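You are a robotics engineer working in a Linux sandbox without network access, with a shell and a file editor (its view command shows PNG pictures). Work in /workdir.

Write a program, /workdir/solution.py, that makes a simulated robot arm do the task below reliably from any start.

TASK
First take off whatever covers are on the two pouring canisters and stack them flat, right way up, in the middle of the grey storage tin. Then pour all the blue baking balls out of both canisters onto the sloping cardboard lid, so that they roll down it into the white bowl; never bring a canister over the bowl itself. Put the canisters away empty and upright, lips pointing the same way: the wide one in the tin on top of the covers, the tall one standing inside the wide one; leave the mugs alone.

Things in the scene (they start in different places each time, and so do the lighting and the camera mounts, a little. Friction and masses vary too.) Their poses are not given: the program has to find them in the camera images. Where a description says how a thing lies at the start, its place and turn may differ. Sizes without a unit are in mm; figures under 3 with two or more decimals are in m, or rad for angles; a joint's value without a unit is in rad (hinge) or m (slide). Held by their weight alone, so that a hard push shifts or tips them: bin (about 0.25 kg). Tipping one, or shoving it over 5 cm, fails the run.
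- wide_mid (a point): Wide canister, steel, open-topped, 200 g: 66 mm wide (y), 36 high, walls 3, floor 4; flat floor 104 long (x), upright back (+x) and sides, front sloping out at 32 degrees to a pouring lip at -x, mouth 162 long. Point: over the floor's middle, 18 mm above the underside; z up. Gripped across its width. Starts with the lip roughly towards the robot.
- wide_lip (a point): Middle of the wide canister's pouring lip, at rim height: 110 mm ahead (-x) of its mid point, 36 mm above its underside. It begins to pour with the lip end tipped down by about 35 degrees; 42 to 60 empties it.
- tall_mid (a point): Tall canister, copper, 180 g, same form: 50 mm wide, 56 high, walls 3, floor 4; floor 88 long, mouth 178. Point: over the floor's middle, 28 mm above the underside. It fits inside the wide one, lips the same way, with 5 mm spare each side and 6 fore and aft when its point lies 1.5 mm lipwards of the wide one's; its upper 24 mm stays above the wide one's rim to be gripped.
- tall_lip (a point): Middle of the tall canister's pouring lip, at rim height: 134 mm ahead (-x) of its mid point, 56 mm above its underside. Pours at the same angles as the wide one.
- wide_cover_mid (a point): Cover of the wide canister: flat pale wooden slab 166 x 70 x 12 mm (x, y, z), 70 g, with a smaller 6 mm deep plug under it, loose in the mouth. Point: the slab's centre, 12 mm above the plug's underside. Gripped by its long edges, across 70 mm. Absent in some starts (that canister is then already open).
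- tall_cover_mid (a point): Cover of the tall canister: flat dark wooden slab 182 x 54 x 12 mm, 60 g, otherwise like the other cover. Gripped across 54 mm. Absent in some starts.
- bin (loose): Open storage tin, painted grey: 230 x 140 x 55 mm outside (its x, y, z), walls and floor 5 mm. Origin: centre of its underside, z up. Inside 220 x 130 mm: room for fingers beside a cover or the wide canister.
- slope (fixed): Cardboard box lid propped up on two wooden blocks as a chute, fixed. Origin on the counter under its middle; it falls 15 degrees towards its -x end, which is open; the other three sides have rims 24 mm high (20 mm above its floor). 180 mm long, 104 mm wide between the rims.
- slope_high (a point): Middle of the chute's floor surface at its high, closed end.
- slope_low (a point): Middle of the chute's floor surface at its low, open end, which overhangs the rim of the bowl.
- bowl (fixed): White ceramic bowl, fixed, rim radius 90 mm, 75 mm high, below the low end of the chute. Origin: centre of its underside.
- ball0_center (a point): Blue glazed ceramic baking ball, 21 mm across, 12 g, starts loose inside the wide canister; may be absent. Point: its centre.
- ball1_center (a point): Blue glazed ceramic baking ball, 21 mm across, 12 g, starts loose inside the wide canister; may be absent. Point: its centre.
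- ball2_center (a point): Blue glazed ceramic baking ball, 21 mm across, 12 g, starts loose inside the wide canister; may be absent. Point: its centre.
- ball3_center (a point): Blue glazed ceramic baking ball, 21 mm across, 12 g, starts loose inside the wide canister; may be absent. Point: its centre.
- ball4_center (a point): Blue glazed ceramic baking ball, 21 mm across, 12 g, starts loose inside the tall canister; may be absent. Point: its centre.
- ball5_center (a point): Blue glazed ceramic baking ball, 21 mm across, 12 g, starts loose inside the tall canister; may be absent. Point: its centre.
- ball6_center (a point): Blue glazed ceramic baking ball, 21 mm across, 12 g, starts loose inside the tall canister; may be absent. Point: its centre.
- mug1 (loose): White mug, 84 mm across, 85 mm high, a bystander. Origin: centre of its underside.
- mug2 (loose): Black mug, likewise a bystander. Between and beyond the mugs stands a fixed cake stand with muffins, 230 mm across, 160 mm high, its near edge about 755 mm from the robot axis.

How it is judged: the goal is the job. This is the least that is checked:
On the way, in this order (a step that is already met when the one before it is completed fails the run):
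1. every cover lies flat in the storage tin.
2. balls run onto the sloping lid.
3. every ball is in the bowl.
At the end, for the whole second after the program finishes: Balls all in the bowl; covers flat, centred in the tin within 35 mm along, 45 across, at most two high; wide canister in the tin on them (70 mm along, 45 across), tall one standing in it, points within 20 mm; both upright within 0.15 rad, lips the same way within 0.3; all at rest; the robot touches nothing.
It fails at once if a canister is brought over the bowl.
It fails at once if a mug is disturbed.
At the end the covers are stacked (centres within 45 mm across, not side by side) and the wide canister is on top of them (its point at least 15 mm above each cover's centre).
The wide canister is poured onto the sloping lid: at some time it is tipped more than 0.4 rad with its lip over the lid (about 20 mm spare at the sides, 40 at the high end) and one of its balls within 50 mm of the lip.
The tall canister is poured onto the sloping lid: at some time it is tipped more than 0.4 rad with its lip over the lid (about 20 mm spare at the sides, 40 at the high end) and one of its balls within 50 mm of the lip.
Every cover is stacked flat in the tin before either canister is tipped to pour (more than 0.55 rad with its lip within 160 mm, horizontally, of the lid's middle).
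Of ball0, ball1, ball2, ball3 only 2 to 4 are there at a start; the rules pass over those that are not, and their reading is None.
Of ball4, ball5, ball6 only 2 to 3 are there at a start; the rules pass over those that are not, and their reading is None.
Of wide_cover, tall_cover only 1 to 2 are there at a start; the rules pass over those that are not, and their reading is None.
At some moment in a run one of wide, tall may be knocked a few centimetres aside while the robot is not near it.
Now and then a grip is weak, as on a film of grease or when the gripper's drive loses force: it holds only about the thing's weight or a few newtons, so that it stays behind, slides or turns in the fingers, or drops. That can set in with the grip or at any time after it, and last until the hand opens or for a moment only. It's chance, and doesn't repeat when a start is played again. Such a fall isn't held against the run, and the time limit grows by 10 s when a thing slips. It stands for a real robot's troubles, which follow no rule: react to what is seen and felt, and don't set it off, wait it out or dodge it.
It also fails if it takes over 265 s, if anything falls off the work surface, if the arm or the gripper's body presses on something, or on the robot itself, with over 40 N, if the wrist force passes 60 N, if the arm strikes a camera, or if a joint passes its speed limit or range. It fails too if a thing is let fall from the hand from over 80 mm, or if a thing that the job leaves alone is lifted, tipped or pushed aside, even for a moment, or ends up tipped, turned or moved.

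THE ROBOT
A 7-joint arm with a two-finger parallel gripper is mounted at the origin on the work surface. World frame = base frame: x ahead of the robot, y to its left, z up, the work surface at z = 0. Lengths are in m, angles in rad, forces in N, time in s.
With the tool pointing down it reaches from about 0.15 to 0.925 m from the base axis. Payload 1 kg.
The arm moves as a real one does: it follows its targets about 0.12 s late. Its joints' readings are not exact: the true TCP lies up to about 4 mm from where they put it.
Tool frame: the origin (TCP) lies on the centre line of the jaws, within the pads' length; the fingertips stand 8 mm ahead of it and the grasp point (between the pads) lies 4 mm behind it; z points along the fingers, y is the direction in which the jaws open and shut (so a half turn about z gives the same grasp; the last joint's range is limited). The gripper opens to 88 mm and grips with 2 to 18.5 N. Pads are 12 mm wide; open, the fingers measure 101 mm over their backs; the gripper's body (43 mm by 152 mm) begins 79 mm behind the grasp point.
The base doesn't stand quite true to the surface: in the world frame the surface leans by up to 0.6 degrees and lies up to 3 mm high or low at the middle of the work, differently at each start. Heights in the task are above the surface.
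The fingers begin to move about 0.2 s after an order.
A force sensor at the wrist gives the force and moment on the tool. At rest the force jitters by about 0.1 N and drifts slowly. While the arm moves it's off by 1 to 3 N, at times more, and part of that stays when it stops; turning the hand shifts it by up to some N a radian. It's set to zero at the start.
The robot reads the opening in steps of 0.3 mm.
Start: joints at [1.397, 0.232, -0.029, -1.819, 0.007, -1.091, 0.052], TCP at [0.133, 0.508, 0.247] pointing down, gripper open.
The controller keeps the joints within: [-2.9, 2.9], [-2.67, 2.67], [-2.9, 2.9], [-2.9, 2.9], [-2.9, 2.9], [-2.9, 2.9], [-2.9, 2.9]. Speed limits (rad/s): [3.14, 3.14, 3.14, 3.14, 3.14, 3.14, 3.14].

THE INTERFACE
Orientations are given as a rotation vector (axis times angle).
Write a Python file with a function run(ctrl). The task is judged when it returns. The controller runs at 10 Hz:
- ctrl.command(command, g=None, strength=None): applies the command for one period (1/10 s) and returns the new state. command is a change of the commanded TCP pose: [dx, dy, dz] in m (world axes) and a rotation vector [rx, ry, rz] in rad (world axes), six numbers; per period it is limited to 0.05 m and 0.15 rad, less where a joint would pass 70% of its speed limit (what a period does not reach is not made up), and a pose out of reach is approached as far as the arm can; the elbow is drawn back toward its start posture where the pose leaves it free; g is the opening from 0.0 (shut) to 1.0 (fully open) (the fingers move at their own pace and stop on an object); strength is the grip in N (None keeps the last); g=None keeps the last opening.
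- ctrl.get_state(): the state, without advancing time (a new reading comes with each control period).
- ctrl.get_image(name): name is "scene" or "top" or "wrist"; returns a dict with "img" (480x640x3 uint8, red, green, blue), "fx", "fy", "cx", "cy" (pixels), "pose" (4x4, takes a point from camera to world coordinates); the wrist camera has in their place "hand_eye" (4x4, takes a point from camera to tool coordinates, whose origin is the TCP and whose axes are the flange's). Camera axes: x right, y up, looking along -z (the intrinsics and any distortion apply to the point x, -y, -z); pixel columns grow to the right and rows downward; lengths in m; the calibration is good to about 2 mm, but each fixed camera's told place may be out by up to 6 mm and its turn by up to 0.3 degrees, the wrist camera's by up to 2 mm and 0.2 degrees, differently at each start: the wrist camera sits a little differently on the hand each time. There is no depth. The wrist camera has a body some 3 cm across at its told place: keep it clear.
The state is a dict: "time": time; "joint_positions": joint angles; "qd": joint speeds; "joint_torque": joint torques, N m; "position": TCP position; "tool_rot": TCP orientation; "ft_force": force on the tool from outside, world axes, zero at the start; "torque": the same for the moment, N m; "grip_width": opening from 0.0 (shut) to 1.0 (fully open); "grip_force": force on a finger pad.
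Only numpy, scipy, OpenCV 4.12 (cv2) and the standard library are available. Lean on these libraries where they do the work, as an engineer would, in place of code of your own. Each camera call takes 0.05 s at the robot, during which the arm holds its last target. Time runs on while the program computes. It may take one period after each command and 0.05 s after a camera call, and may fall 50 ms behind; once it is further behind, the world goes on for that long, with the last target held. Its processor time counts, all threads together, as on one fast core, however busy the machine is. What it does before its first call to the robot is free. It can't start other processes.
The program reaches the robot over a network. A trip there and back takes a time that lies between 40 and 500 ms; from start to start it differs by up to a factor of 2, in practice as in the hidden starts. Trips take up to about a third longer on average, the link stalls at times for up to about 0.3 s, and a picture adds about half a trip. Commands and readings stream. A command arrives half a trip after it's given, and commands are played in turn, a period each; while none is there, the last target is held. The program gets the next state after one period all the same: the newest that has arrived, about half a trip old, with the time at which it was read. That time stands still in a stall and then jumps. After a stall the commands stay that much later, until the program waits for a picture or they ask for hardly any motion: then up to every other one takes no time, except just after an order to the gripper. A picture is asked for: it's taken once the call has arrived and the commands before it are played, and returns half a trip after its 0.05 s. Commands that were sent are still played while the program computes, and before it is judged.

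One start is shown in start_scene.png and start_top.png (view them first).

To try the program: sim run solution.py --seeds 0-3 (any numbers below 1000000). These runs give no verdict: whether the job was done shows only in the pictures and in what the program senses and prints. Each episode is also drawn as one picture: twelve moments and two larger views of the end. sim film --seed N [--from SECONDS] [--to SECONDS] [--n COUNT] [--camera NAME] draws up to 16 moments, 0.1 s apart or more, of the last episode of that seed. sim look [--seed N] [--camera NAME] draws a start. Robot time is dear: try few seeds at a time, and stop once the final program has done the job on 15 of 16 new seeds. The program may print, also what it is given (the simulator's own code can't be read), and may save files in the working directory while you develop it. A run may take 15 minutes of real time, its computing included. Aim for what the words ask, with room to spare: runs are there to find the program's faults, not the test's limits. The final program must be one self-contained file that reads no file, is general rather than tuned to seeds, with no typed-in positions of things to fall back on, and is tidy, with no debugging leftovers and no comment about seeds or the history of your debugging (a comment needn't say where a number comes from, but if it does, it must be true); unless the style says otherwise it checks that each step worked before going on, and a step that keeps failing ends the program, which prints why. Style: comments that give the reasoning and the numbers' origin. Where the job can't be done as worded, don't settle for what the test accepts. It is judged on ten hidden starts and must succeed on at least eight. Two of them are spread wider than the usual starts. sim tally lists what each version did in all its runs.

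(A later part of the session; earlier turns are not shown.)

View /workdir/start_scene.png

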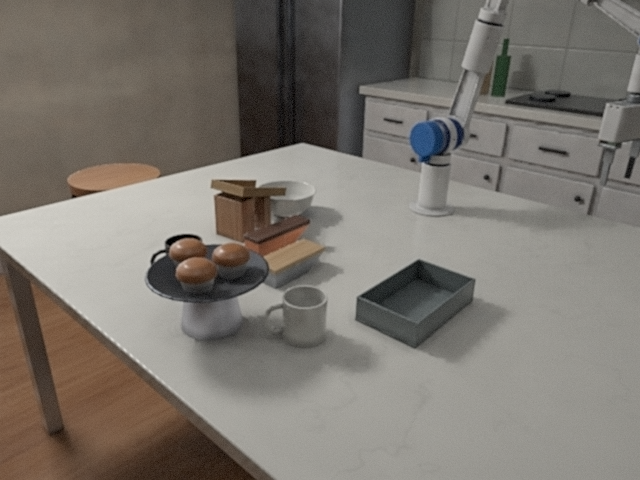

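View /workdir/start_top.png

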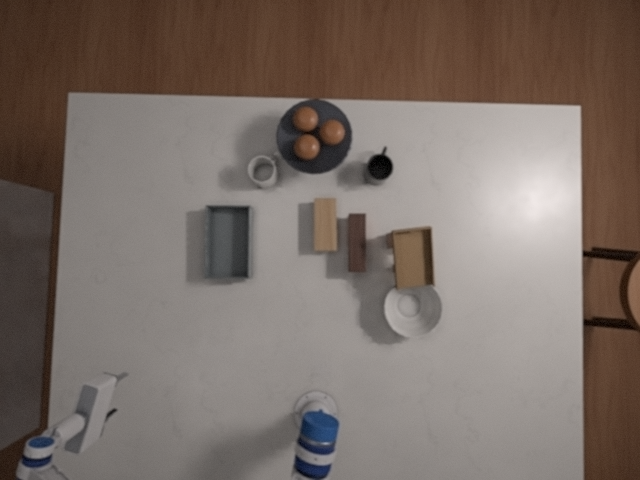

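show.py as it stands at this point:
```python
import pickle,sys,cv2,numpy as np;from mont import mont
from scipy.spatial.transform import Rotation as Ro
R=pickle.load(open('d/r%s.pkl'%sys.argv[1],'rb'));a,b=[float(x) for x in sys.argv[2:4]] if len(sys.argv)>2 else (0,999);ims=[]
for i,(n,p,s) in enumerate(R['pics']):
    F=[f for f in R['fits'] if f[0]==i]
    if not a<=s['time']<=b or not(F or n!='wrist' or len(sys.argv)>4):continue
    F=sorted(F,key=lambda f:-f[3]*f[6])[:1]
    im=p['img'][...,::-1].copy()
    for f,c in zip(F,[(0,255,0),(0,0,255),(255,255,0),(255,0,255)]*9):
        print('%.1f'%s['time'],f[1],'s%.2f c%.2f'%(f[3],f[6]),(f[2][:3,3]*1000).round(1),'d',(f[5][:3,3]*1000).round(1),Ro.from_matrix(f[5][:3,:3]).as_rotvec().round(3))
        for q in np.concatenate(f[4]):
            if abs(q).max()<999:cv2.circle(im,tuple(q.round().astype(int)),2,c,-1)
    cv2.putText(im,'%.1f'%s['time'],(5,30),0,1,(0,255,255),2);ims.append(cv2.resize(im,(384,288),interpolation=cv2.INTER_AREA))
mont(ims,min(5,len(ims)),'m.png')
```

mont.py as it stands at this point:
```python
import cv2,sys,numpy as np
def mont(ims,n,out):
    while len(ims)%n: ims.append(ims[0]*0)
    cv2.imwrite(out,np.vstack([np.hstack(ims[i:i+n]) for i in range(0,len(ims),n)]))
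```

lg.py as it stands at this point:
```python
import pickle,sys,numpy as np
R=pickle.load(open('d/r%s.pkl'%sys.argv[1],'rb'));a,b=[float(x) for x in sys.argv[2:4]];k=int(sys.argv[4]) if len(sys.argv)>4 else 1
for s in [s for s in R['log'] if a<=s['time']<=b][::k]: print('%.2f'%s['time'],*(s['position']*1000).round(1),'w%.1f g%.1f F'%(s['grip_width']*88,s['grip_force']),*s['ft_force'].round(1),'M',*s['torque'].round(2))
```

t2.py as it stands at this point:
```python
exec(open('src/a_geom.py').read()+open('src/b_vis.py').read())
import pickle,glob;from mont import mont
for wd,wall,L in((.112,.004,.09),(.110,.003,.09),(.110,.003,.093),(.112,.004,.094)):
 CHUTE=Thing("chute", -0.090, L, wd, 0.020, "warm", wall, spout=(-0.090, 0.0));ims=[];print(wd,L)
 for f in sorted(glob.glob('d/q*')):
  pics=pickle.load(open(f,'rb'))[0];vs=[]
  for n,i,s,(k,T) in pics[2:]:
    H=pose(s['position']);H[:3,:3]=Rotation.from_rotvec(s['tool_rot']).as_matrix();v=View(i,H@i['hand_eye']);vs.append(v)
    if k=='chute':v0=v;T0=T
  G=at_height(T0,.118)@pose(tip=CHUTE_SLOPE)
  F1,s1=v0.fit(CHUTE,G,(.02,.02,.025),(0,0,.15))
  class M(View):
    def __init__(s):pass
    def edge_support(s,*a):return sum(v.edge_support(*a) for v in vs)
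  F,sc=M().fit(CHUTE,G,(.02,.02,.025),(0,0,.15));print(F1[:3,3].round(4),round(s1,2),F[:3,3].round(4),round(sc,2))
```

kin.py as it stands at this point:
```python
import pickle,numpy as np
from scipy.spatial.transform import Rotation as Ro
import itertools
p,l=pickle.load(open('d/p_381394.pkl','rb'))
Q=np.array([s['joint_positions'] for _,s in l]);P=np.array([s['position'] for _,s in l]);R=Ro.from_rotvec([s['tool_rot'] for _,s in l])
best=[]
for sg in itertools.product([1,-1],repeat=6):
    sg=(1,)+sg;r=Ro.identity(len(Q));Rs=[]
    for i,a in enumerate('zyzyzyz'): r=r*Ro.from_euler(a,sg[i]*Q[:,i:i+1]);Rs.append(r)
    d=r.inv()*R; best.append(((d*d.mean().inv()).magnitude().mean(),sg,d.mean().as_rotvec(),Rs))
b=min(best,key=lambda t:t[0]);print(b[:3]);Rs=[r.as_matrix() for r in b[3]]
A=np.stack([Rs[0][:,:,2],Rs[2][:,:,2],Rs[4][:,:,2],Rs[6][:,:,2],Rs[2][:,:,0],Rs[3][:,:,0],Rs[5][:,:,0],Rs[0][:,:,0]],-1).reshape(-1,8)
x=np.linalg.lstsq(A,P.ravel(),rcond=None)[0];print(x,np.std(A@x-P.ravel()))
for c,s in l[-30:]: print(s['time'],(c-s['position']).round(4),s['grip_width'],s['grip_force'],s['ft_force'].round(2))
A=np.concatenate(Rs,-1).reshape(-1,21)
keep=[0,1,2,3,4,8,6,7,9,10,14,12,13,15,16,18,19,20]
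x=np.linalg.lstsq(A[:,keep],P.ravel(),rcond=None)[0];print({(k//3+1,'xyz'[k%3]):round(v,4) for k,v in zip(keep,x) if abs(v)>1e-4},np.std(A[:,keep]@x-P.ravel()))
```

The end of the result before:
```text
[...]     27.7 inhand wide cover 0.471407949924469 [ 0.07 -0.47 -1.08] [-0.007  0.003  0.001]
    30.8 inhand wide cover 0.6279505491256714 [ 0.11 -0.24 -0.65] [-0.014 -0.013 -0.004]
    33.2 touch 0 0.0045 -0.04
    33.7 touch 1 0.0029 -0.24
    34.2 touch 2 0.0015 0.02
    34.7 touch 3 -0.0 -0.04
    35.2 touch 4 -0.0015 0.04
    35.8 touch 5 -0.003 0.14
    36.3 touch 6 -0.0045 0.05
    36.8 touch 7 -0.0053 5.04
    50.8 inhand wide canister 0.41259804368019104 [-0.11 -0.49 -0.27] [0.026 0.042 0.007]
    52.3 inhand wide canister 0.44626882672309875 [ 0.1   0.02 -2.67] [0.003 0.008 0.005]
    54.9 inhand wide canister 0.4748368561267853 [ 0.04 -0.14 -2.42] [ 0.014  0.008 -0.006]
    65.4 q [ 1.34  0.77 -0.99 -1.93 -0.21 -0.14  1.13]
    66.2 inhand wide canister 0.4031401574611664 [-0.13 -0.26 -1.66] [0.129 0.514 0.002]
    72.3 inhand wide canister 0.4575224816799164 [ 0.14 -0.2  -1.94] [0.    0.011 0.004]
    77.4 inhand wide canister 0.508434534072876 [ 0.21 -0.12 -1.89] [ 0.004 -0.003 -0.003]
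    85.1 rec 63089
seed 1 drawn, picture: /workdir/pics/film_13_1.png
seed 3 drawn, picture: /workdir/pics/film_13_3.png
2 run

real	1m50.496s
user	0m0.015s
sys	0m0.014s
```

```bash
cd /workdir; python3 show.py 63089; cp m.png m2.png; python3 show.py 48527; python3 lg.py 63089 78 80.5 2;python3 lg.py 48527 89.3 92 2
```

View /workdir/m.png

View /workdir/m2.png

```text
8.2 chute s0.62 c0.95 [516.3 255.2 102.7] d [ 2.8  5.2 -4.1] [-0.     0.    -0.056]
16.5 tin s0.61 c1.00 [ 426.4 -306.2  -11.7] d [  2.    4.3 -11.7] [ 0.     0.    -0.047]
21.7 wide cover s0.53 c0.98 [556.7  62.4  27.2] d [-0.4  8.9 -2.8] [ 0.     0.    -0.035]
23.0 wide cover s0.53 c0.99 [556.6  62.3  27. ] d [-0.1 -0.1 -0.3] [0. 0. 0.]
26.5 wide cover s0.45 c0.94 [556.6  60.3  17.2] d [ 0.7 -1.9 -9.9] [-0.     0.013 -0.   ]
27.9 wide cover s0.47 c0.95 [556.6  60.3  36.9] d [ 0.7 -1.9 -9.9] [ 0.     0.014 -0.   ]
31.1 wide cover s0.63 c0.94 [ 427.7 -308.5   93. ] d [ 0.7 -2.2 -7.4] [ 0.    -0.003  0.   ]
39.2 wide cover s0.88 c0.99 [ 426.7 -305.9   -0.5] d [ 0.   0.6 -0.2] [0.    0.    0.042]
41.3 tall canister s0.14 c0.05 [ 593.5 -175.4    1.4] d [-20.4   5.9   1.4] [ 0.    0.   -0.15]
45.2 wide canister s0.64 c0.97 [584.   54.3  -3.9] d [-0.9  8.2 -3.9] [ 0.    0.   -0.04]
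51.0 wide canister s0.41 c0.93 [585.2  54.4  -0.9] d [1.1 0.5 3. ] [ 0.    -0.002 -0.   ]
52.5 wide canister s0.45 c0.94 [584.9  54.5   6.1] d [ 1.   0.6 -9.7] [0. 0. 0.]
55.1 wide canister s0.47 c0.95 [657.2 223.8 152.3] d [ 1.   0.7 -9.2] [0.    0.002 0.   ]
66.4 wide canister s0.40 c0.98 [651.3 224.2 186.5] d [ -6.3   0.5 -12.2] [-0.     0.238  0.   ]
72.6 wide canister s0.46 c0.96 [651.4 224.1 158.2] d [ -5.2   0.4 -11.8] [ 0.     0.208 -0.   ]
77.7 wide canister s0.51 c0.88 [ 453.  -304.7   85.6] d [  6.6   0.4 -14.4] [ 0.     0.217 -0.   ]
7.5 chute s0.60 c0.94 [492.2 291.9 112.7] d [ 0.5 -2.5  6.8] [ 0.     0.    -0.114]
15.2 tin s0.68 c1.00 [ 437.7 -338.8  -10.7] d [ -3.9  -2.1 -10.7] [ 0.  0. -0.]
17.3 wide cover s0.48 c0.99 [ 611.7 -152.5   25.3] d [ 6.4 -1.4 -4.7] [0.    0.    0.011]
18.6 wide cover s0.49 c0.99 [ 611.5 -152.5   26.9] d [-0.2  0.   1.6] [ 0.     0.    -0.011]
22.1 wide cover s0.46 c0.98 [ 613.1 -151.5   26.8] d [1.2 1.5 0. ] [-0.    -0.001  0.   ]
23.3 wide cover s0.48 c0.98 [ 613.  -151.3   46.8] d [1.2 1.5 0. ] [ 0.  0. -0.]
26.2 wide cover s0.54 c0.98 [ 437.5 -336.   101.5] d [0.9 2.2 1.9] [ 0. -0.  0.]
32.9 wide cover s0.79 c0.98 [ 437.8 -336.1    5.2] d [0.8 2.6 1.9] [0.    0.    0.001]
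38.4 tall canister s0.32 c0.03 [615.7  51.7  -5.9] d [-18.9 -10.   -5.9] [ 0.     0.    -0.077]
42.1 wide canister s0.66 c0.98 [ 640.7 -159.2   -3.7] d [-1.9 -0.4 -3.7] [0.    0.    0.004]
46.0 wide canister s0.41 c0.97 [ 640.2 -162.2  -12.6] d [ 0.2 -2.8 -8.7] [ 0.    -0.037  0.   ]
47.3 wide canister s0.37 c0.98 [ 643.4 -159.8   13.2] d [ 3.   0.1 -2.9] [-0.    -0.083 -0.   ]
52.2 wide canister s0.42 c0.96 [637.5 288.6 170.9] d [ 1.5  0.2 -0.7] [ 0.   -0.04  0.  ]
63.2 wide canister s0.37 c0.84 [620.  290.6 211.2] d [-2.6  1.8  5.3] [-0.     0.073 -0.   ]
69.5 wide canister s0.40 c0.96 [636.1 288.3 168. ] d [ 0.1 -0.2 -2. ] [ 0.    -0.011  0.   ]
74.1 wide canister s0.46 c0.87 [ 457.  -331.3  104.1] d [0.6 2.2 4.2] [ 0.    -0.006  0.   ]
80.9 wide canister s0.84 c0.99 [ 456.8 -332.3   24.6] d [-0.1  1.7  3.7] [ 0.     0.    -0.008]
86.6 tall canister s0.46 c0.85 [614.4  99.2   1.9] d [ 3.9 -2.7  1.9] [0.    0.    0.011]
90.5 tall canister s0.33 c0.65 [633.4 104.6  18.5] d [19.9  1.8 16.7] [ 0.    -0.288  0.   ]
91.8 tall canister s0.33 c0.62 [635.1 105.   38.7] d [21.5  1.8 16.9] [-0.    -0.293 -0.   ]
94.3 tall canister s0.36 c0.72 [679.8 289.5 182.3] d [19.8  2.4 12.5] [-0.    -0.294 -0.   ]
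105.7 tall canister s0.28 c0.80 [651.  288.3 220.9] d [0.9 0.1 8.2] [ 0.    -0.022  0.   ]
111.8 tall canister s0.36 c0.72 [679.9 289.9 182.3] d [19.8  2.5 12.3] [ 0.    -0.294 -0.   ]
117.8 tall canister s0.29 c0.69 [ 473.7 -325.6  117.5] d [19.5  2.3 17.5] [-0.    -0.283 -0.   ]
125.3 tall canister s0.47 c0.82 [ 447.8 -324.9   26.3] d [-5.4  6.3  1.8] [ 0.     0.    -0.014]
78.01 433.4 -305.9 116.0 w65.8 g18.5 F 0.1 -0.2 -2.0 M 0.01 -0.01 0.01
78.19 433.7 -306.1 115.6 w65.8 g18.5 F -0.0 -0.3 -1.6 M 0.0 0.02 0.01
78.40 433.8 -306.1 106.9 w65.8 g18.5 F -0.5 -0.4 -2.3 M -0.01 -0.0 0.0
78.61 433.5 -306.1 88.9 w65.8 g18.5 F -0.4 0.4 -1.8 M -0.01 0.0 0.01
78.81 433.4 -306.0 68.8 w65.8 g18.5 F 0.1 -0.7 -1.3 M -0.0 -0.01 -0.0
79.01 433.7 -306.7 52.4 w65.8 g18.5 F -0.5 -0.7 2.1 M 0.04 -0.06 0.0
79.21 434.3 -307.1 44.9 w65.8 g18.5 F -2.8 2.2 20.3 M 0.85 0.48 -0.0
79.41 435.3 -308.0 44.8 w65.8 g18.6 F -3.6 2.7 24.5 M 1.1 0.65 0.0
79.61 435.5 -308.2 44.8 w65.8 g18.6 F -3.7 2.9 25.9 M 1.12 0.65 -0.02
79.81 435.6 -308.3 44.8 w65.8 g18.6 F -3.9 3.3 27.6 M 1.22 0.74 -0.01
80.00 435.8 -308.5 44.7 w65.8 g18.6 F -4.3 3.5 28.3 M 1.15 0.75 -0.01
80.21 435.9 -308.6 44.7 w65.8 g18.6 F -4.8 3.8 29.7 M 1.21 0.83 -0.02
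80.40 436.0 -308.7 44.7 w65.8 g18.6 F -4.5 3.7 29.0 M 1.21 0.81 -0.02
89.37 592.7 95.2 47.4 w88.1 g0.0 F -0.7 0.3 0.5 M 0.0 -0.01 -0.01
89.57 592.8 95.2 46.0 w88.1 g0.0 F -0.8 0.1 0.3 M 0.01 0.0 0.0
89.77 592.7 95.2 46.0 w87.8 g0.0 F -0.7 -0.1 0.3 M -0.01 -0.01 -0.0
89.97 592.6 95.2 45.9 w57.2 g0.0 F -0.8 -0.0 0.4 M 0.01 0.02 -0.01
90.17 592.6 95.2 45.8 w53.2 g18.5 F -0.7 0.2 0.6 M 0.05 0.01 0.01
90.79 592.6 95.2 45.8 w53.2 g18.5 F -1.1 0.3 1.3 M 0.05 0.06 0.01
90.99 592.1 94.8 45.9 w53.2 g18.5 F -0.9 0.1 -0.2 M 0.02 0.0 0.0
91.19 592.3 95.0 51.8 w53.2 g18.5 F -0.8 0.1 -0.4 M 0.01 -0.01 -0.0
91.39 592.8 95.2 60.6 w53.2 g18.5 F -0.8 -0.1 -0.2 M -0.0 -0.01 -0.01
91.59 592.9 95.2 65.2 w53.2 g18.5 F -0.7 -0.2 -0.3 M -0.0 -0.01 -0.0
```

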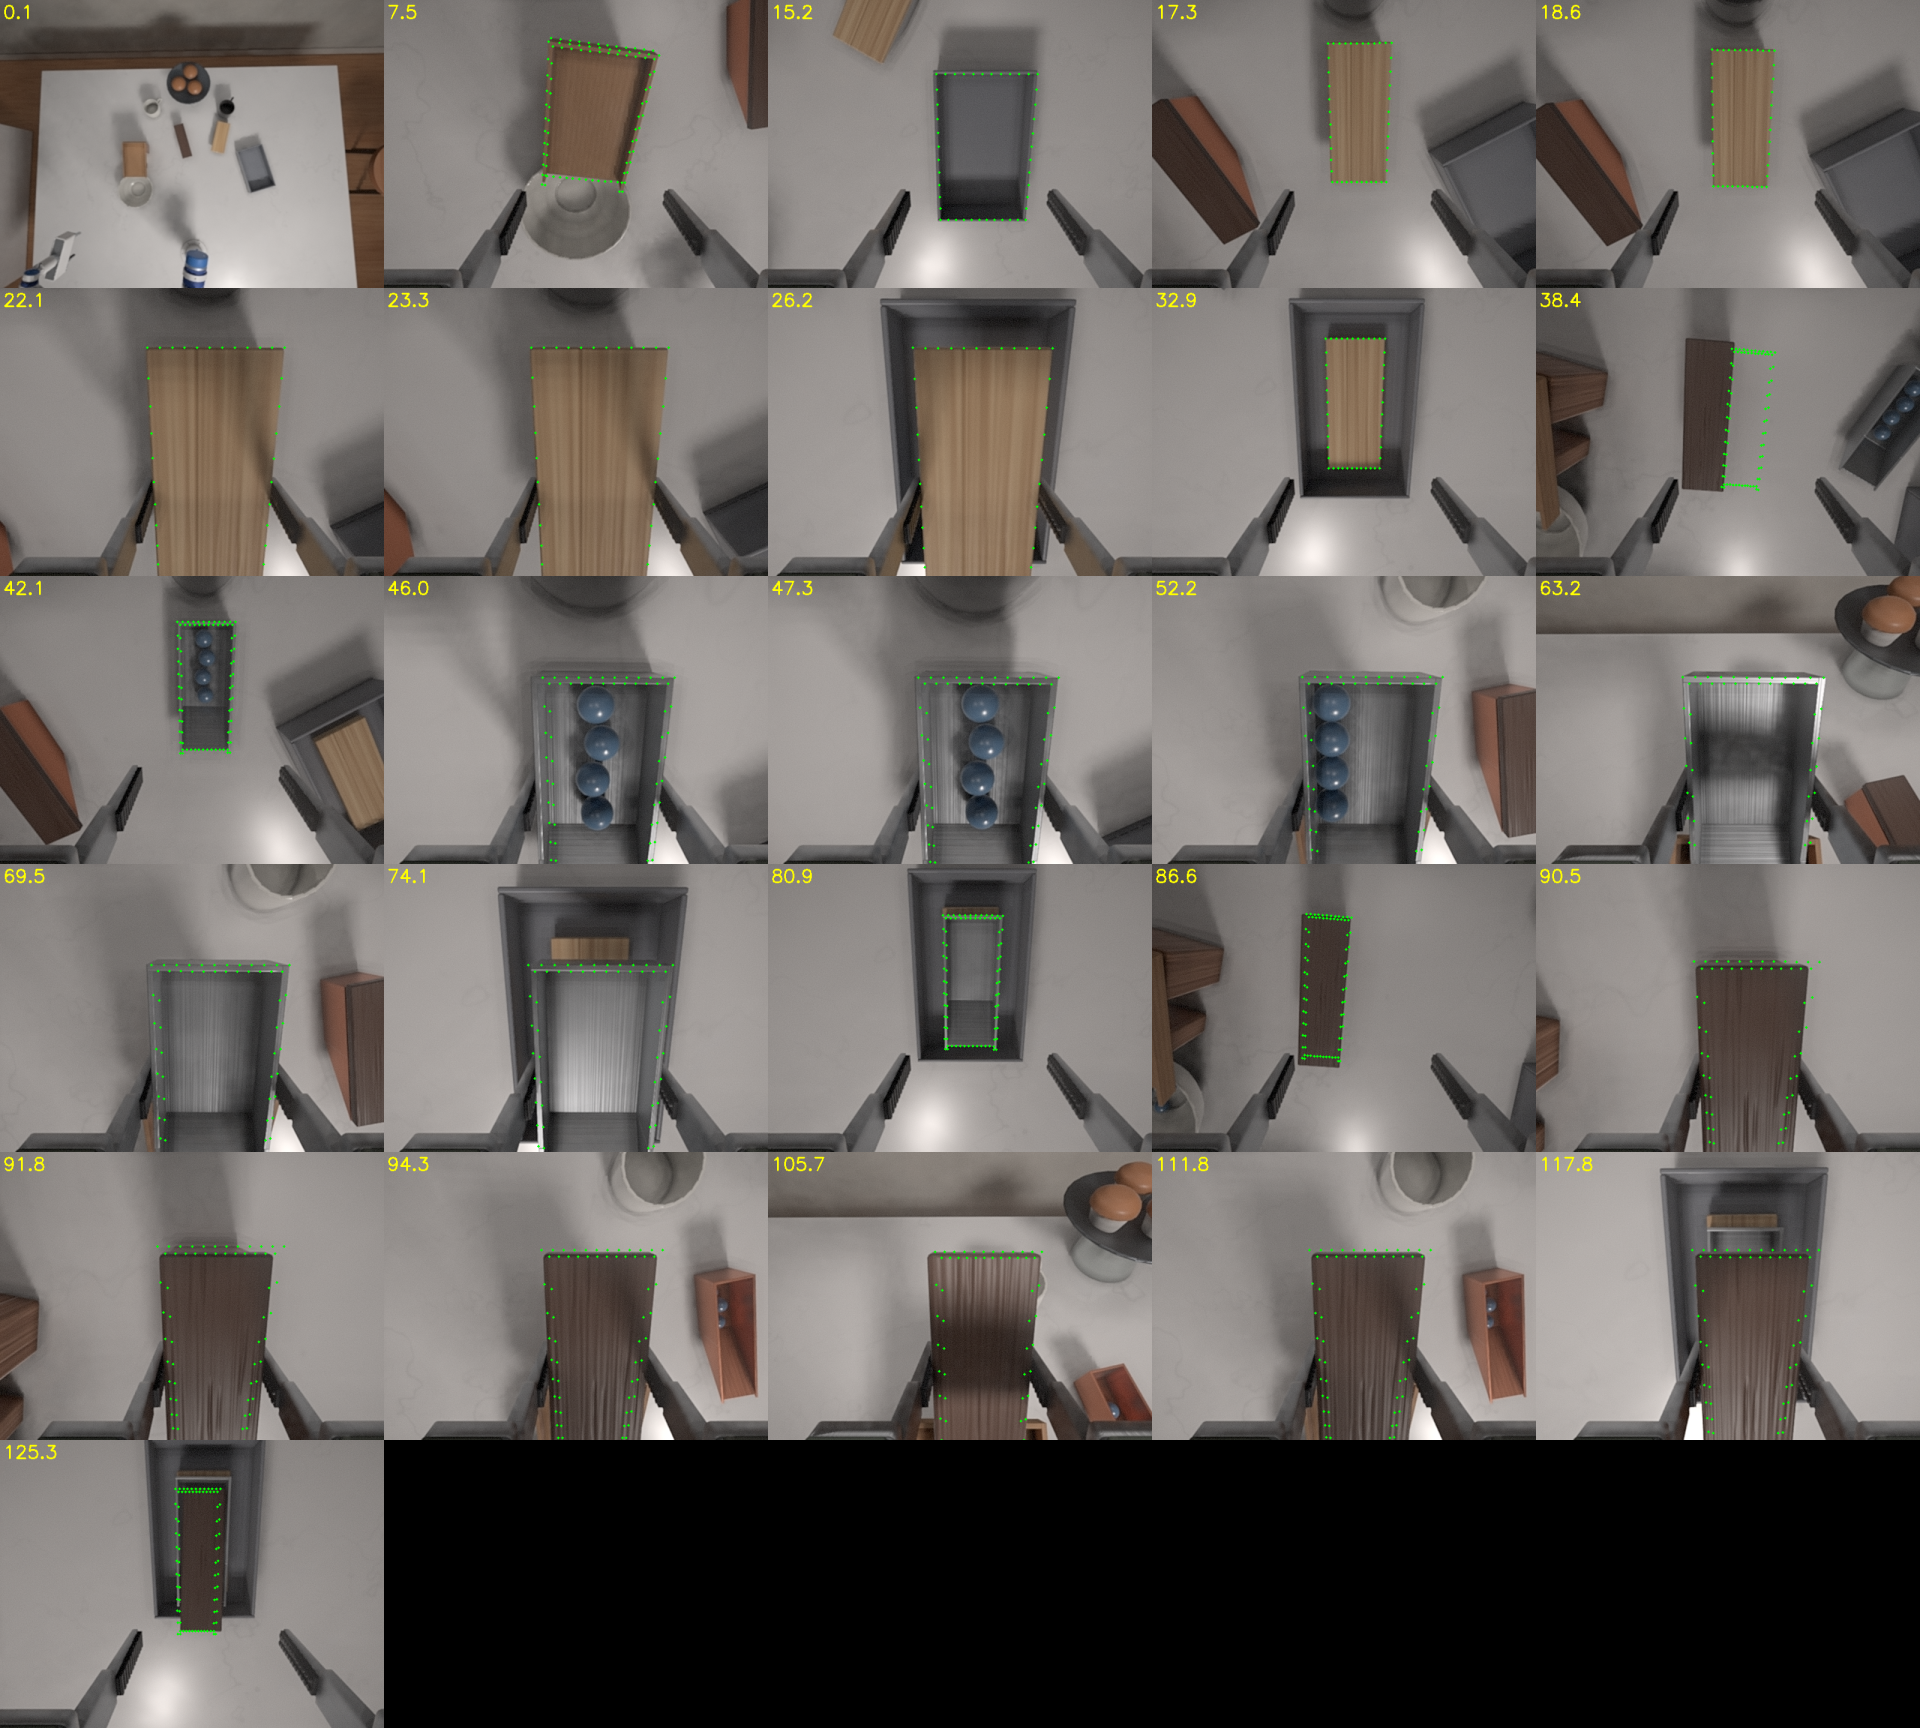

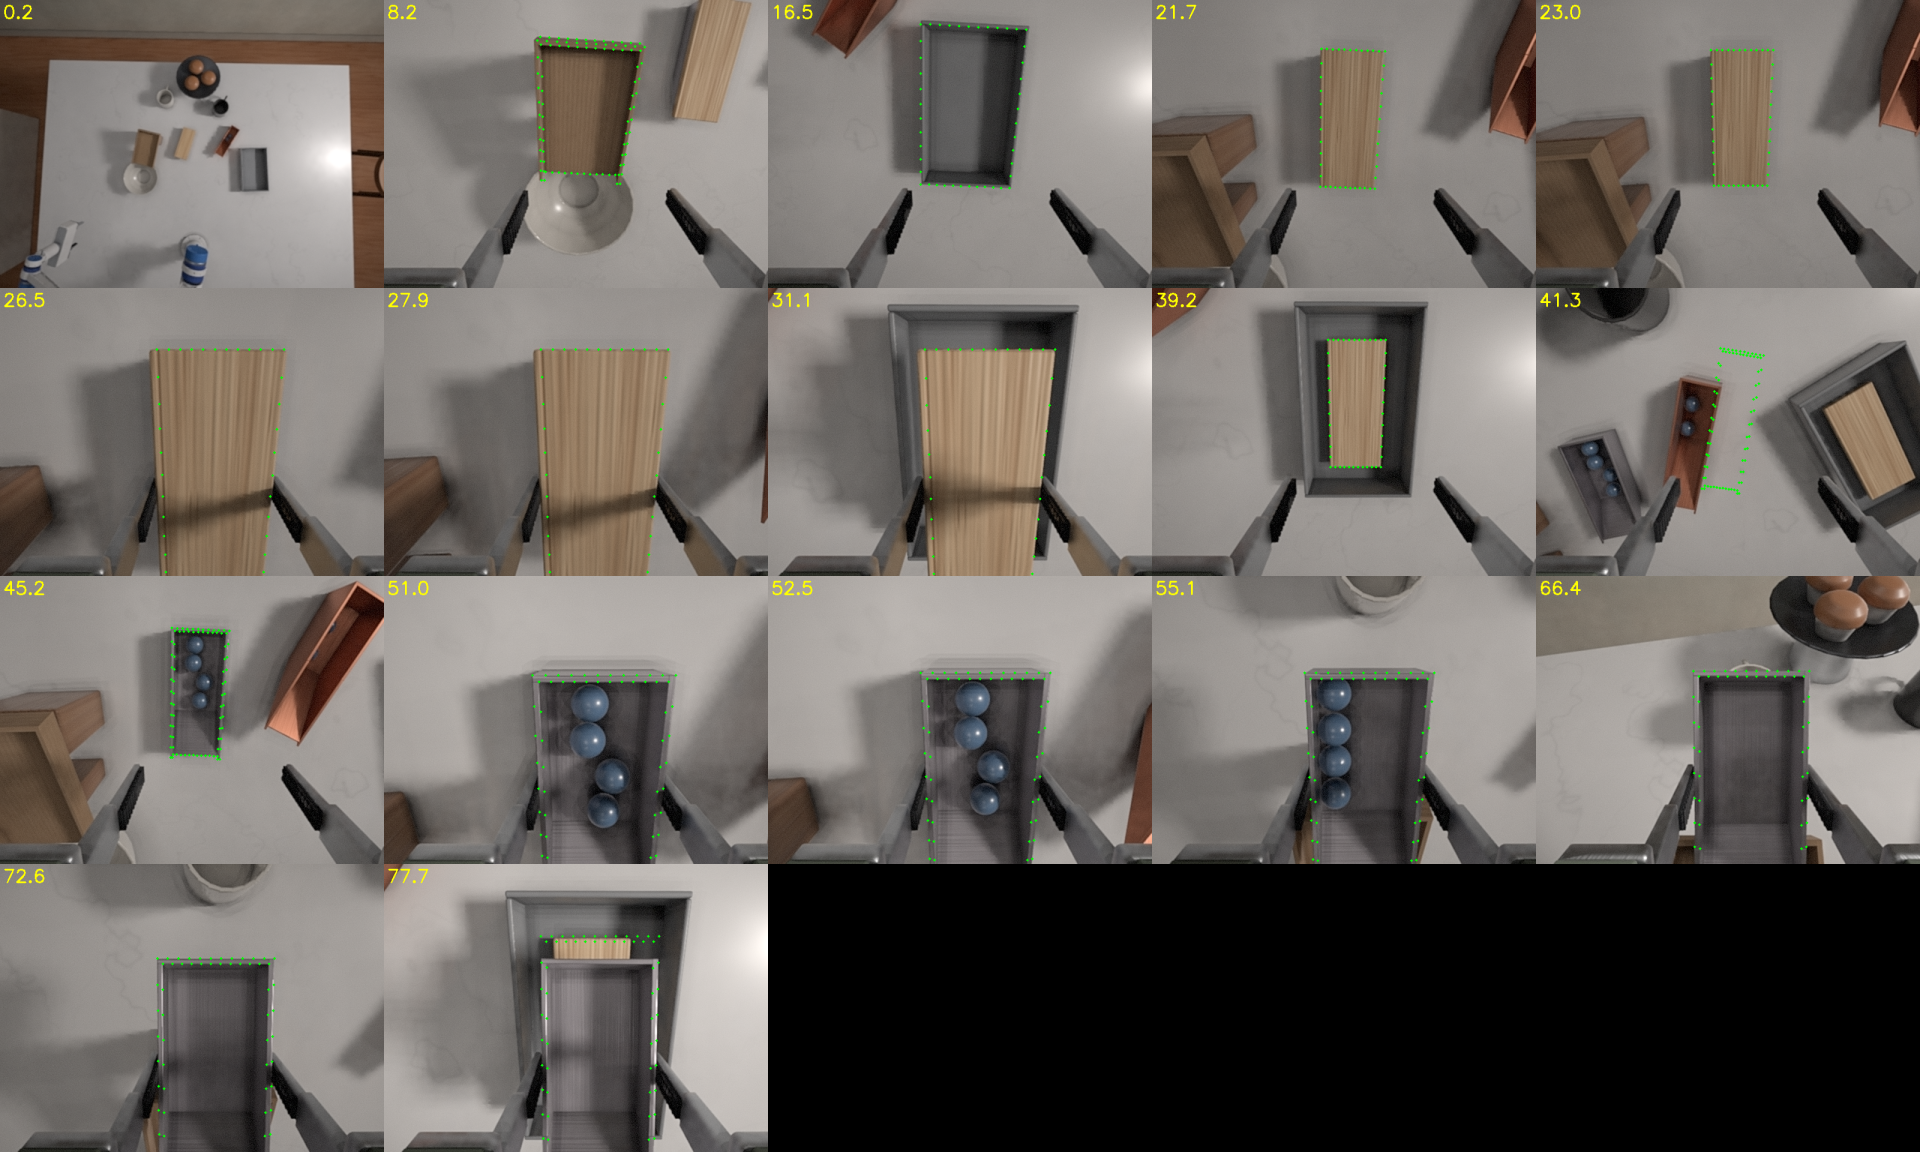

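```bash
cd /workdir; sed -i "s/\*s\['torque'\].round(2))/*s['torque'].round(2),*(s['joint_positions'].round(2) if len(sys.argv)>5 else []))/" lg.py; python3 lg.py 63089 55 66.4 3 q; sim film --seed 3 --from 57 --to 61.5 --n 12 --camera scene
```

```text
55.45 643.7 225.5 177.4 w65.8 g18.5 F 0.2 -0.3 -2.4 M -0.0 0.02 0.01 0.34 0.55 0.07 -1.51 -0.04 -1.08 0.64
55.75 644.8 225.7 176.7 w65.8 g18.5 F 0.1 -0.3 -2.8 M -0.0 0.04 0.0 0.34 0.55 0.06 -1.52 -0.05 -1.07 0.65
56.04 644.8 225.3 178.4 w65.8 g18.5 F 0.2 -0.7 -2.4 M -0.0 0.06 -0.0 0.37 0.53 0.04 -1.55 -0.07 -1.01 0.67
56.34 645.3 225.2 180.7 w65.8 g18.5 F -0.3 -0.4 -2.2 M 0.02 0.11 -0.01 0.41 0.5 0.01 -1.6 -0.11 -0.93 0.71
56.65 645.6 225.1 183.1 w65.8 g18.5 F -0.2 -0.2 -2.0 M 0.05 0.18 -0.0 0.45 0.48 -0.03 -1.64 -0.16 -0.85 0.76
56.95 645.5 225.2 185.9 w65.8 g18.5 F 0.2 -0.3 -1.2 M 0.08 0.22 -0.01 0.51 0.46 -0.07 -1.69 -0.22 -0.77 0.82
57.25 644.7 225.5 188.8 w65.8 g18.5 F -0.2 -0.3 0.9 M 0.1 0.25 -0.01 0.57 0.45 -0.12 -1.73 -0.28 -0.69 0.89
57.55 643.3 225.8 191.1 w65.8 g18.5 F 0.0 -0.3 1.0 M 0.1 0.21 0.0 0.64 0.44 -0.19 -1.78 -0.36 -0.61 0.98
57.85 641.0 226.3 194.0 w65.8 g18.5 F -0.6 -0.5 0.2 M 0.1 0.33 0.01 0.72 0.44 -0.27 -1.82 -0.45 -0.54 1.08
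58.15 638.7 226.8 196.5 w65.8 g18.5 F -0.5 -0.4 1.3 M 0.06 0.25 -0.01 0.83 0.46 -0.37 -1.86 -0.54 -0.46 1.2
58.45 636.5 227.2 198.7 w65.8 g18.5 F 0.6 -0.7 2.1 M 0.02 0.05 -0.02 0.95 0.49 -0.5 -1.9 -0.64 -0.38 1.33
58.75 633.0 228.2 199.6 w65.8 g18.5 F 0.4 -0.4 0.6 M 0.1 0.12 -0.03 1.09 0.55 -0.67 -1.93 -0.72 -0.29 1.47
59.04 628.3 229.4 199.6 w65.8 g18.5 F 0.5 -0.4 -1.4 M 0.12 0.4 -0.01 1.23 0.64 -0.83 -1.96 -0.74 -0.2 1.57
59.35 625.8 230.2 199.9 w65.8 g18.5 F -0.0 -0.5 -0.8 M 0.13 0.38 0.0 1.3 0.7 -0.92 -1.97 -0.71 -0.14 1.58
59.65 625.6 228.9 199.6 w65.8 g18.5 F -0.0 -0.2 -0.6 M 0.18 0.43 0.04 1.3 0.71 -0.93 -1.97 -0.66 -0.14 1.54
59.95 626.0 228.9 199.7 w65.8 g18.5 F -0.2 -0.1 -1.1 M 0.12 0.46 0.0 1.31 0.72 -0.94 -1.96 -0.62 -0.14 1.5
60.24 626.1 229.4 199.8 w65.8 g18.5 F -0.1 -0.2 -1.7 M 0.13 0.5 -0.01 1.31 0.72 -0.94 -1.96 -0.58 -0.13 1.47
60.55 626.2 229.6 200.0 w65.8 g18.5 F -0.2 -0.2 -1.7 M 0.13 0.51 0.01 1.32 0.73 -0.95 -1.96 -0.54 -0.13 1.43
60.85 626.2 229.5 200.0 w65.8 g18.5 F 0.1 -0.3 -1.7 M 0.11 0.51 -0.0 1.32 0.73 -0.96 -1.96 -0.5 -0.13 1.4
61.15 626.2 229.5 200.1 w65.8 g18.5 F 0.1 -0.3 -1.8 M 0.12 0.52 -0.0 1.32 0.74 -0.96 -1.95 -0.47 -0.13 1.37
61.45 626.2 229.5 200.1 w65.8 g18.5 F 0.1 -0.2 -1.7 M 0.11 0.52 -0.01 1.33 0.74 -0.96 -1.95 -0.44 -0.13 1.34
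61.75 626.2 229.5 200.1 w65.8 g18.5 F 0.0 -0.2 -1.6 M 0.13 0.52 0.0 1.33 0.74 -0.97 -1.95 -0.41 -0.13 1.31
62.05 626.2 229.6 200.1 w65.8 g18.5 F 0.2 -0.4 -1.7 M 0.12 0.51 -0.01 1.33 0.75 -0.97 -1.95 -0.38 -0.13 1.29
62.35 626.3 229.6 200.1 w65.8 g18.5 F 0.0 -0.2 -1.8 M 0.11 0.5 -0.0 1.33 0.75 -0.97 -1.95 -0.36 -0.13 1.27
62.65 626.3 229.7 200.1 w65.8 g18.5 F -0.0 -0.2 -1.7 M 0.11 0.51 0.01 1.33 0.75 -0.98 -1.94 -0.34 -0.13 1.25
62.94 626.3 229.6 200.1 w65.8 g18.5 F 0.0 -0.3 -1.8 M 0.12 0.52 -0.0 1.33 0.75 -0.98 -1.94 -0.32 -0.13 1.23
63.25 626.2 229.6 200.1 w65.8 g18.5 F 0.1 -0.2 -1.8 M 0.12 0.52 0.01 1.34 0.76 -0.98 -1.94 -0.3 -0.13 1.21
63.55 626.2 229.5 200.1 w65.8 g18.5 F -0.1 -0.4 -1.7 M 0.12 0.53 0.01 1.34 0.76 -0.98 -1.94 -0.28 -0.13 1.2
63.85 626.2 229.5 200.1 w65.8 g18.5 F 0.0 -0.2 -1.8 M 0.13 0.52 0.01 1.34 0.76 -0.98 -1.94 -0.27 -0.13 1.18
64.15 626.2 229.5 200.1 w65.8 g18.5 F 0.1 -0.2 -1.9 M 0.12 0.52 -0.0 1.34 0.76 -0.99 -1.94 -0.26 -0.13 1.17
64.45 626.2 229.5 200.1 w65.8 g18.5 F 0.0 -0.2 -1.8 M 0.13 0.52 0.01 1.34 0.76 -0.99 -1.94 -0.24 -0.13 1.16
64.75 626.2 229.5 200.1 w65.8 g18.5 F -0.1 -0.3 -1.9 M 0.13 0.51 -0.01 1.34 0.76 -0.99 -1.94 -0.23 -0.13 1.15
65.05 626.2 229.5 200.1 w65.8 g18.5 F 0.0 -0.4 -1.8 M 0.12 0.52 -0.01 1.34 0.76 -0.99 -1.94 -0.22 -0.13 1.14
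65.35 626.2 229.5 200.1 w65.8 g18.5 F -0.1 -0.2 -1.7 M 0.13 0.51 -0.0 1.34 0.76 -0.99 -1.93 -0.21 -0.14 1.13
65.65 626.2 229.5 200.1 w65.8 g18.5 F 0.1 -0.3 -1.7 M 0.11 0.51 -0.01 1.34 0.77 -0.99 -1.93 -0.21 -0.14 1.13
65.95 626.2 229.5 200.1 w65.8 g18.5 F 0.1 -0.3 -1.8 M 0.12 0.5 -0.0 1.34 0.77 -0.99 -1.93 -0.2 -0.14 1.12
picture: /workdir/pics/part_0_3.png
```

View /workdir/pics/part_0_3.png

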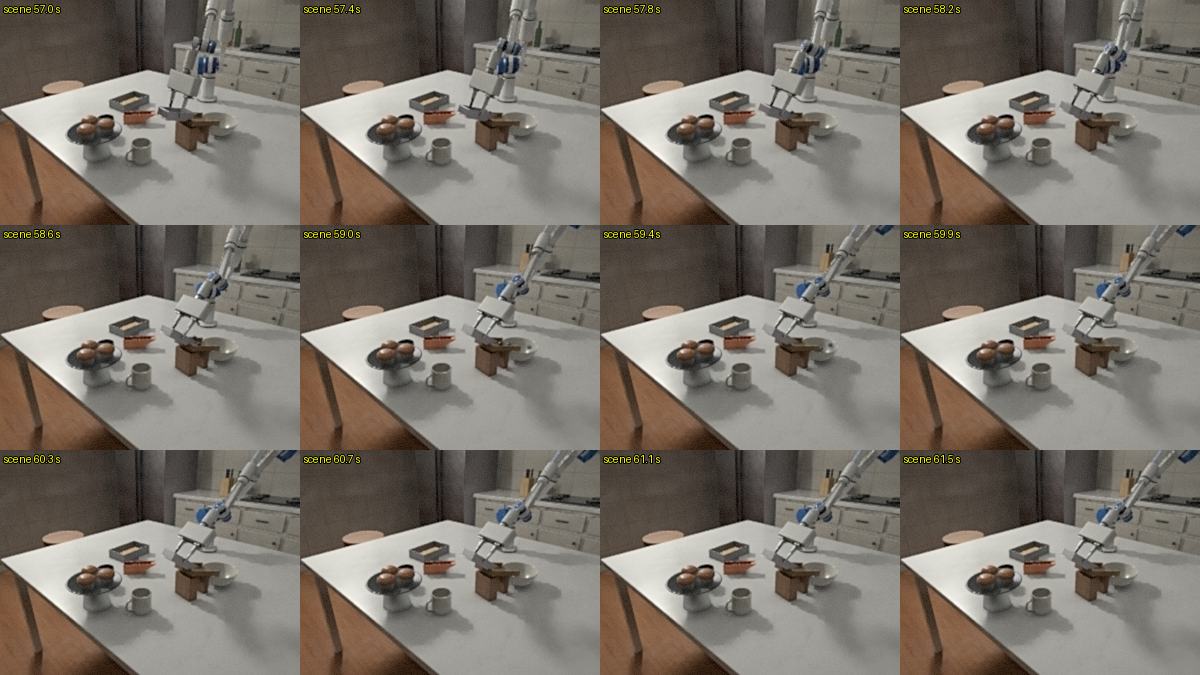

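```bash
cd /workdir; cat > t3.py <<'E'
exec(open('src/a_geom.py').read()+open('src/b_vis.py').read())
import pickle,glob;from mont import mont
pics=pickle.load(open('d/p_381394.pkl','rb'))[0];vs=[]
for j in (4,5,6,8,9):
    n,i,s=pics[j]
    H=pose(s['position']);H[:3,:3]=Rotation.from_rotvec(s['tool_rot']).as_matrix();vs.append(View(i,H@i['hand_eye']))
top=View(pics[0][1],pics[0][1]['pose']);G=top.scan(CHUTE,.126,(.5,0),.6,lambda p:norm(p,axis=1)<.8)[0][1]@pose(tip=CHUTE_SLOPE)
class M(View):
    def __init__(s):pass
    def edge_support(s,*a):return sum(v.edge_support(*a) for v in vs)
F,sc=M().fit(CHUTE,G,(.02,.02,.03),(0,0,.15));print(F[:3,3],sc)
print(M().fit(CHUTE,G,(.02,.02,.03),(0,.1,.15)))
ims=[]
for v in vs:
    c=v.project(apply(F,[.03,0,0]));c=np.clip(c,(160,160),(480,320)).astype(int)-160
    im=cv2.resize((v.rgb[c[1]:c[1]+320,c[0]:c[0]+320,::-1]-12).astype(np.uint8),None,fx=2,fy=2,interpolation=cv2.INTER_CUBIC)
    for a,b in CHUTE.edges:
        for p in v.project(apply(F,np.linspace(a,b,9))): cv2.circle(im,tuple(((p-c+.5)*2-.5).round().astype(int)),1,(0,255,0),-1)
    ims.append(im)
mont(ims,3,'m.png')
E
python3 t3.py
```

View /workdir/m.png

```text
[ 0.59176866 -0.18168696  0.11667435] 1.6971956491470337
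(array([[ 0.94264352, -0.19638819, -0.26991642,  0.59164489],
       [ 0.19059291,  0.98050535, -0.04778702, -0.18176727],
       [ 0.2740393 , -0.00639803,  0.96169721,  0.1164445 ],
       [ 0.        ,  0.        ,  0.        ,  1.        ]]), np.float64(1.7324937582015991))
```

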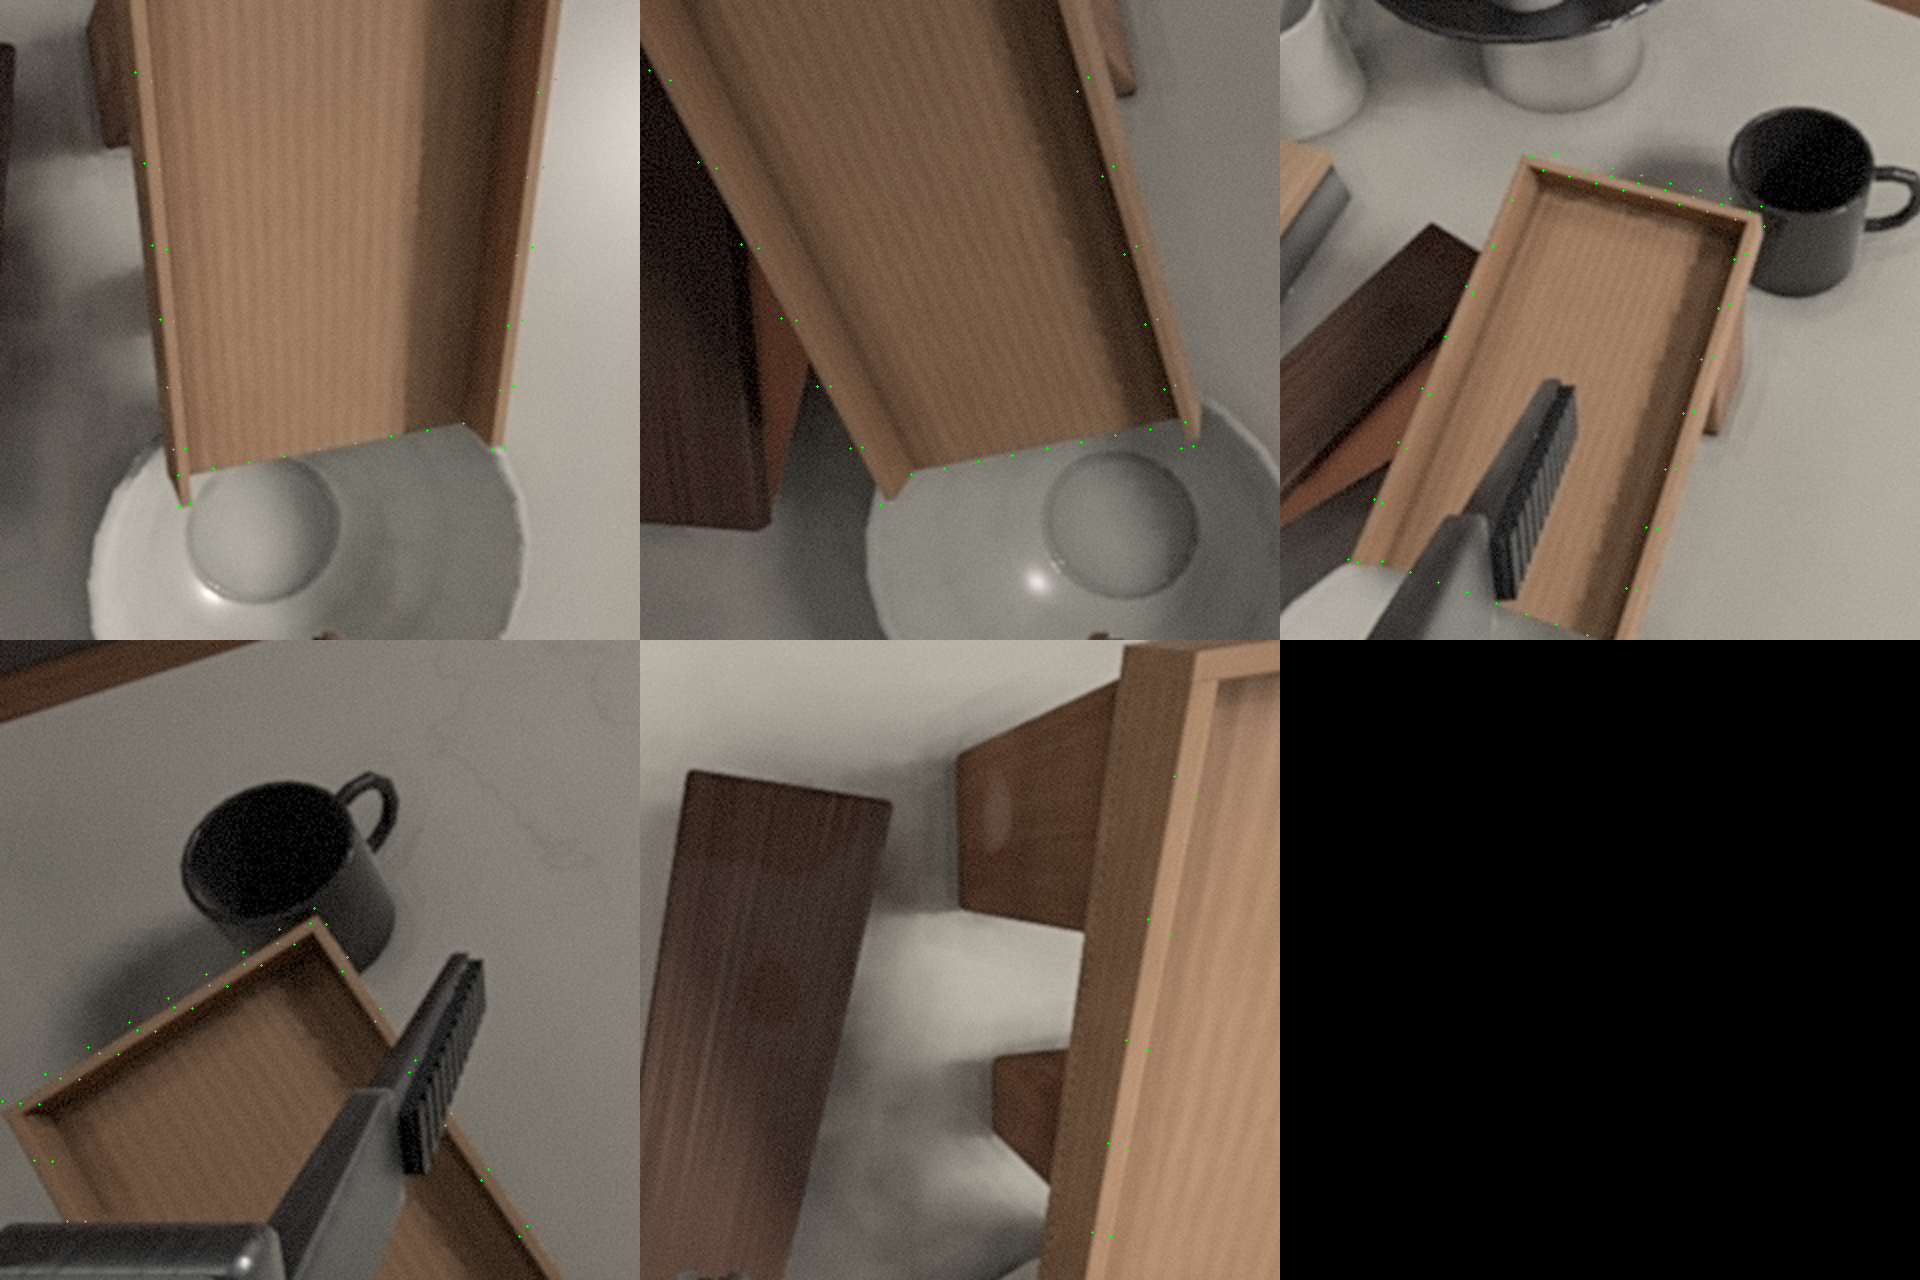

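```bash
cd /workdir; cat > t4.py <<'E'
exec(open('t3.py').read().split("F,sc=")[0])
F,sc=M().fit(CHUTE,G,(.02,.02,.03),(0,0,.15))
def f(x):
    global CHUTE
    CHUTE=Thing("chute", -0.090, x[4], x[5], x[7], "warm", x[6], spout=(-0.090, 0.0))
    T=F@pose(x[:3],x[3]);return -sum(v.edge_support(CHUTE,T[None],.9)[0] for v in vs)
for k in range(2):
  r=differential_evolution(f,[(-.006,.006)]*3+[(-.02,.02),(.08,.096),(.1,.116),(.002,.006),(.014,.024)],maxiter=120,popsize=12,polish=False,tol=.002);print(r.x.round(4),r.fun,(F@pose(r.x[:3]))[:3,3])
for th,z in((TALL_COVER,.05),(WIDE_COVER,.03)):
  G=top.scan(th,z+.018,(.5,0),.6,lambda p:(norm(p,axis=1)<.8)&(CHUTE.outside(F,p)>.02))[0][1]
  n,i,s=pics[3];H=pose(s['position']);H[:3,:3]=Rotation.from_rotvec(s['tool_rot']).as_matrix();v3=View(i,H@i['hand_eye']);vs=[vs[0],v3,vs[-1]]
  print(M().fit(th,G,(.02,.02,.015),(0,0,.15))[0][:3,3],[v.fit(th,G,(.02,.02,.015),(0,0,.15))[0][:3,3].round(4) for v in vs])
E
python3 t4.py
```

```text
[0.0027 0.0016 0.0031 0.0021 0.0842 0.1109 0.002  0.0159] -1.919600486755371 [ 0.59324171 -0.17970588  0.12037162]
[-0.001   0.0015 -0.0005  0.005   0.0878  0.1111  0.002   0.0193] -1.9111328125 [ 0.59064682 -0.1803386   0.11594483]
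[ 0.55379555 -0.05242786  0.04997781] [array([ 0.5562, -0.053 ,  0.052 ]), array([ 0.5521, -0.0451,  0.0603]), array([ 0.556 , -0.0528,  0.049 ])]
[0.57918293 0.08788616 0.0328381 ] [array([0.5816, 0.0836, 0.0353]), array([0.5781, 0.0873, 0.0291]), array([0.5812, 0.084 , 0.0341])]
```

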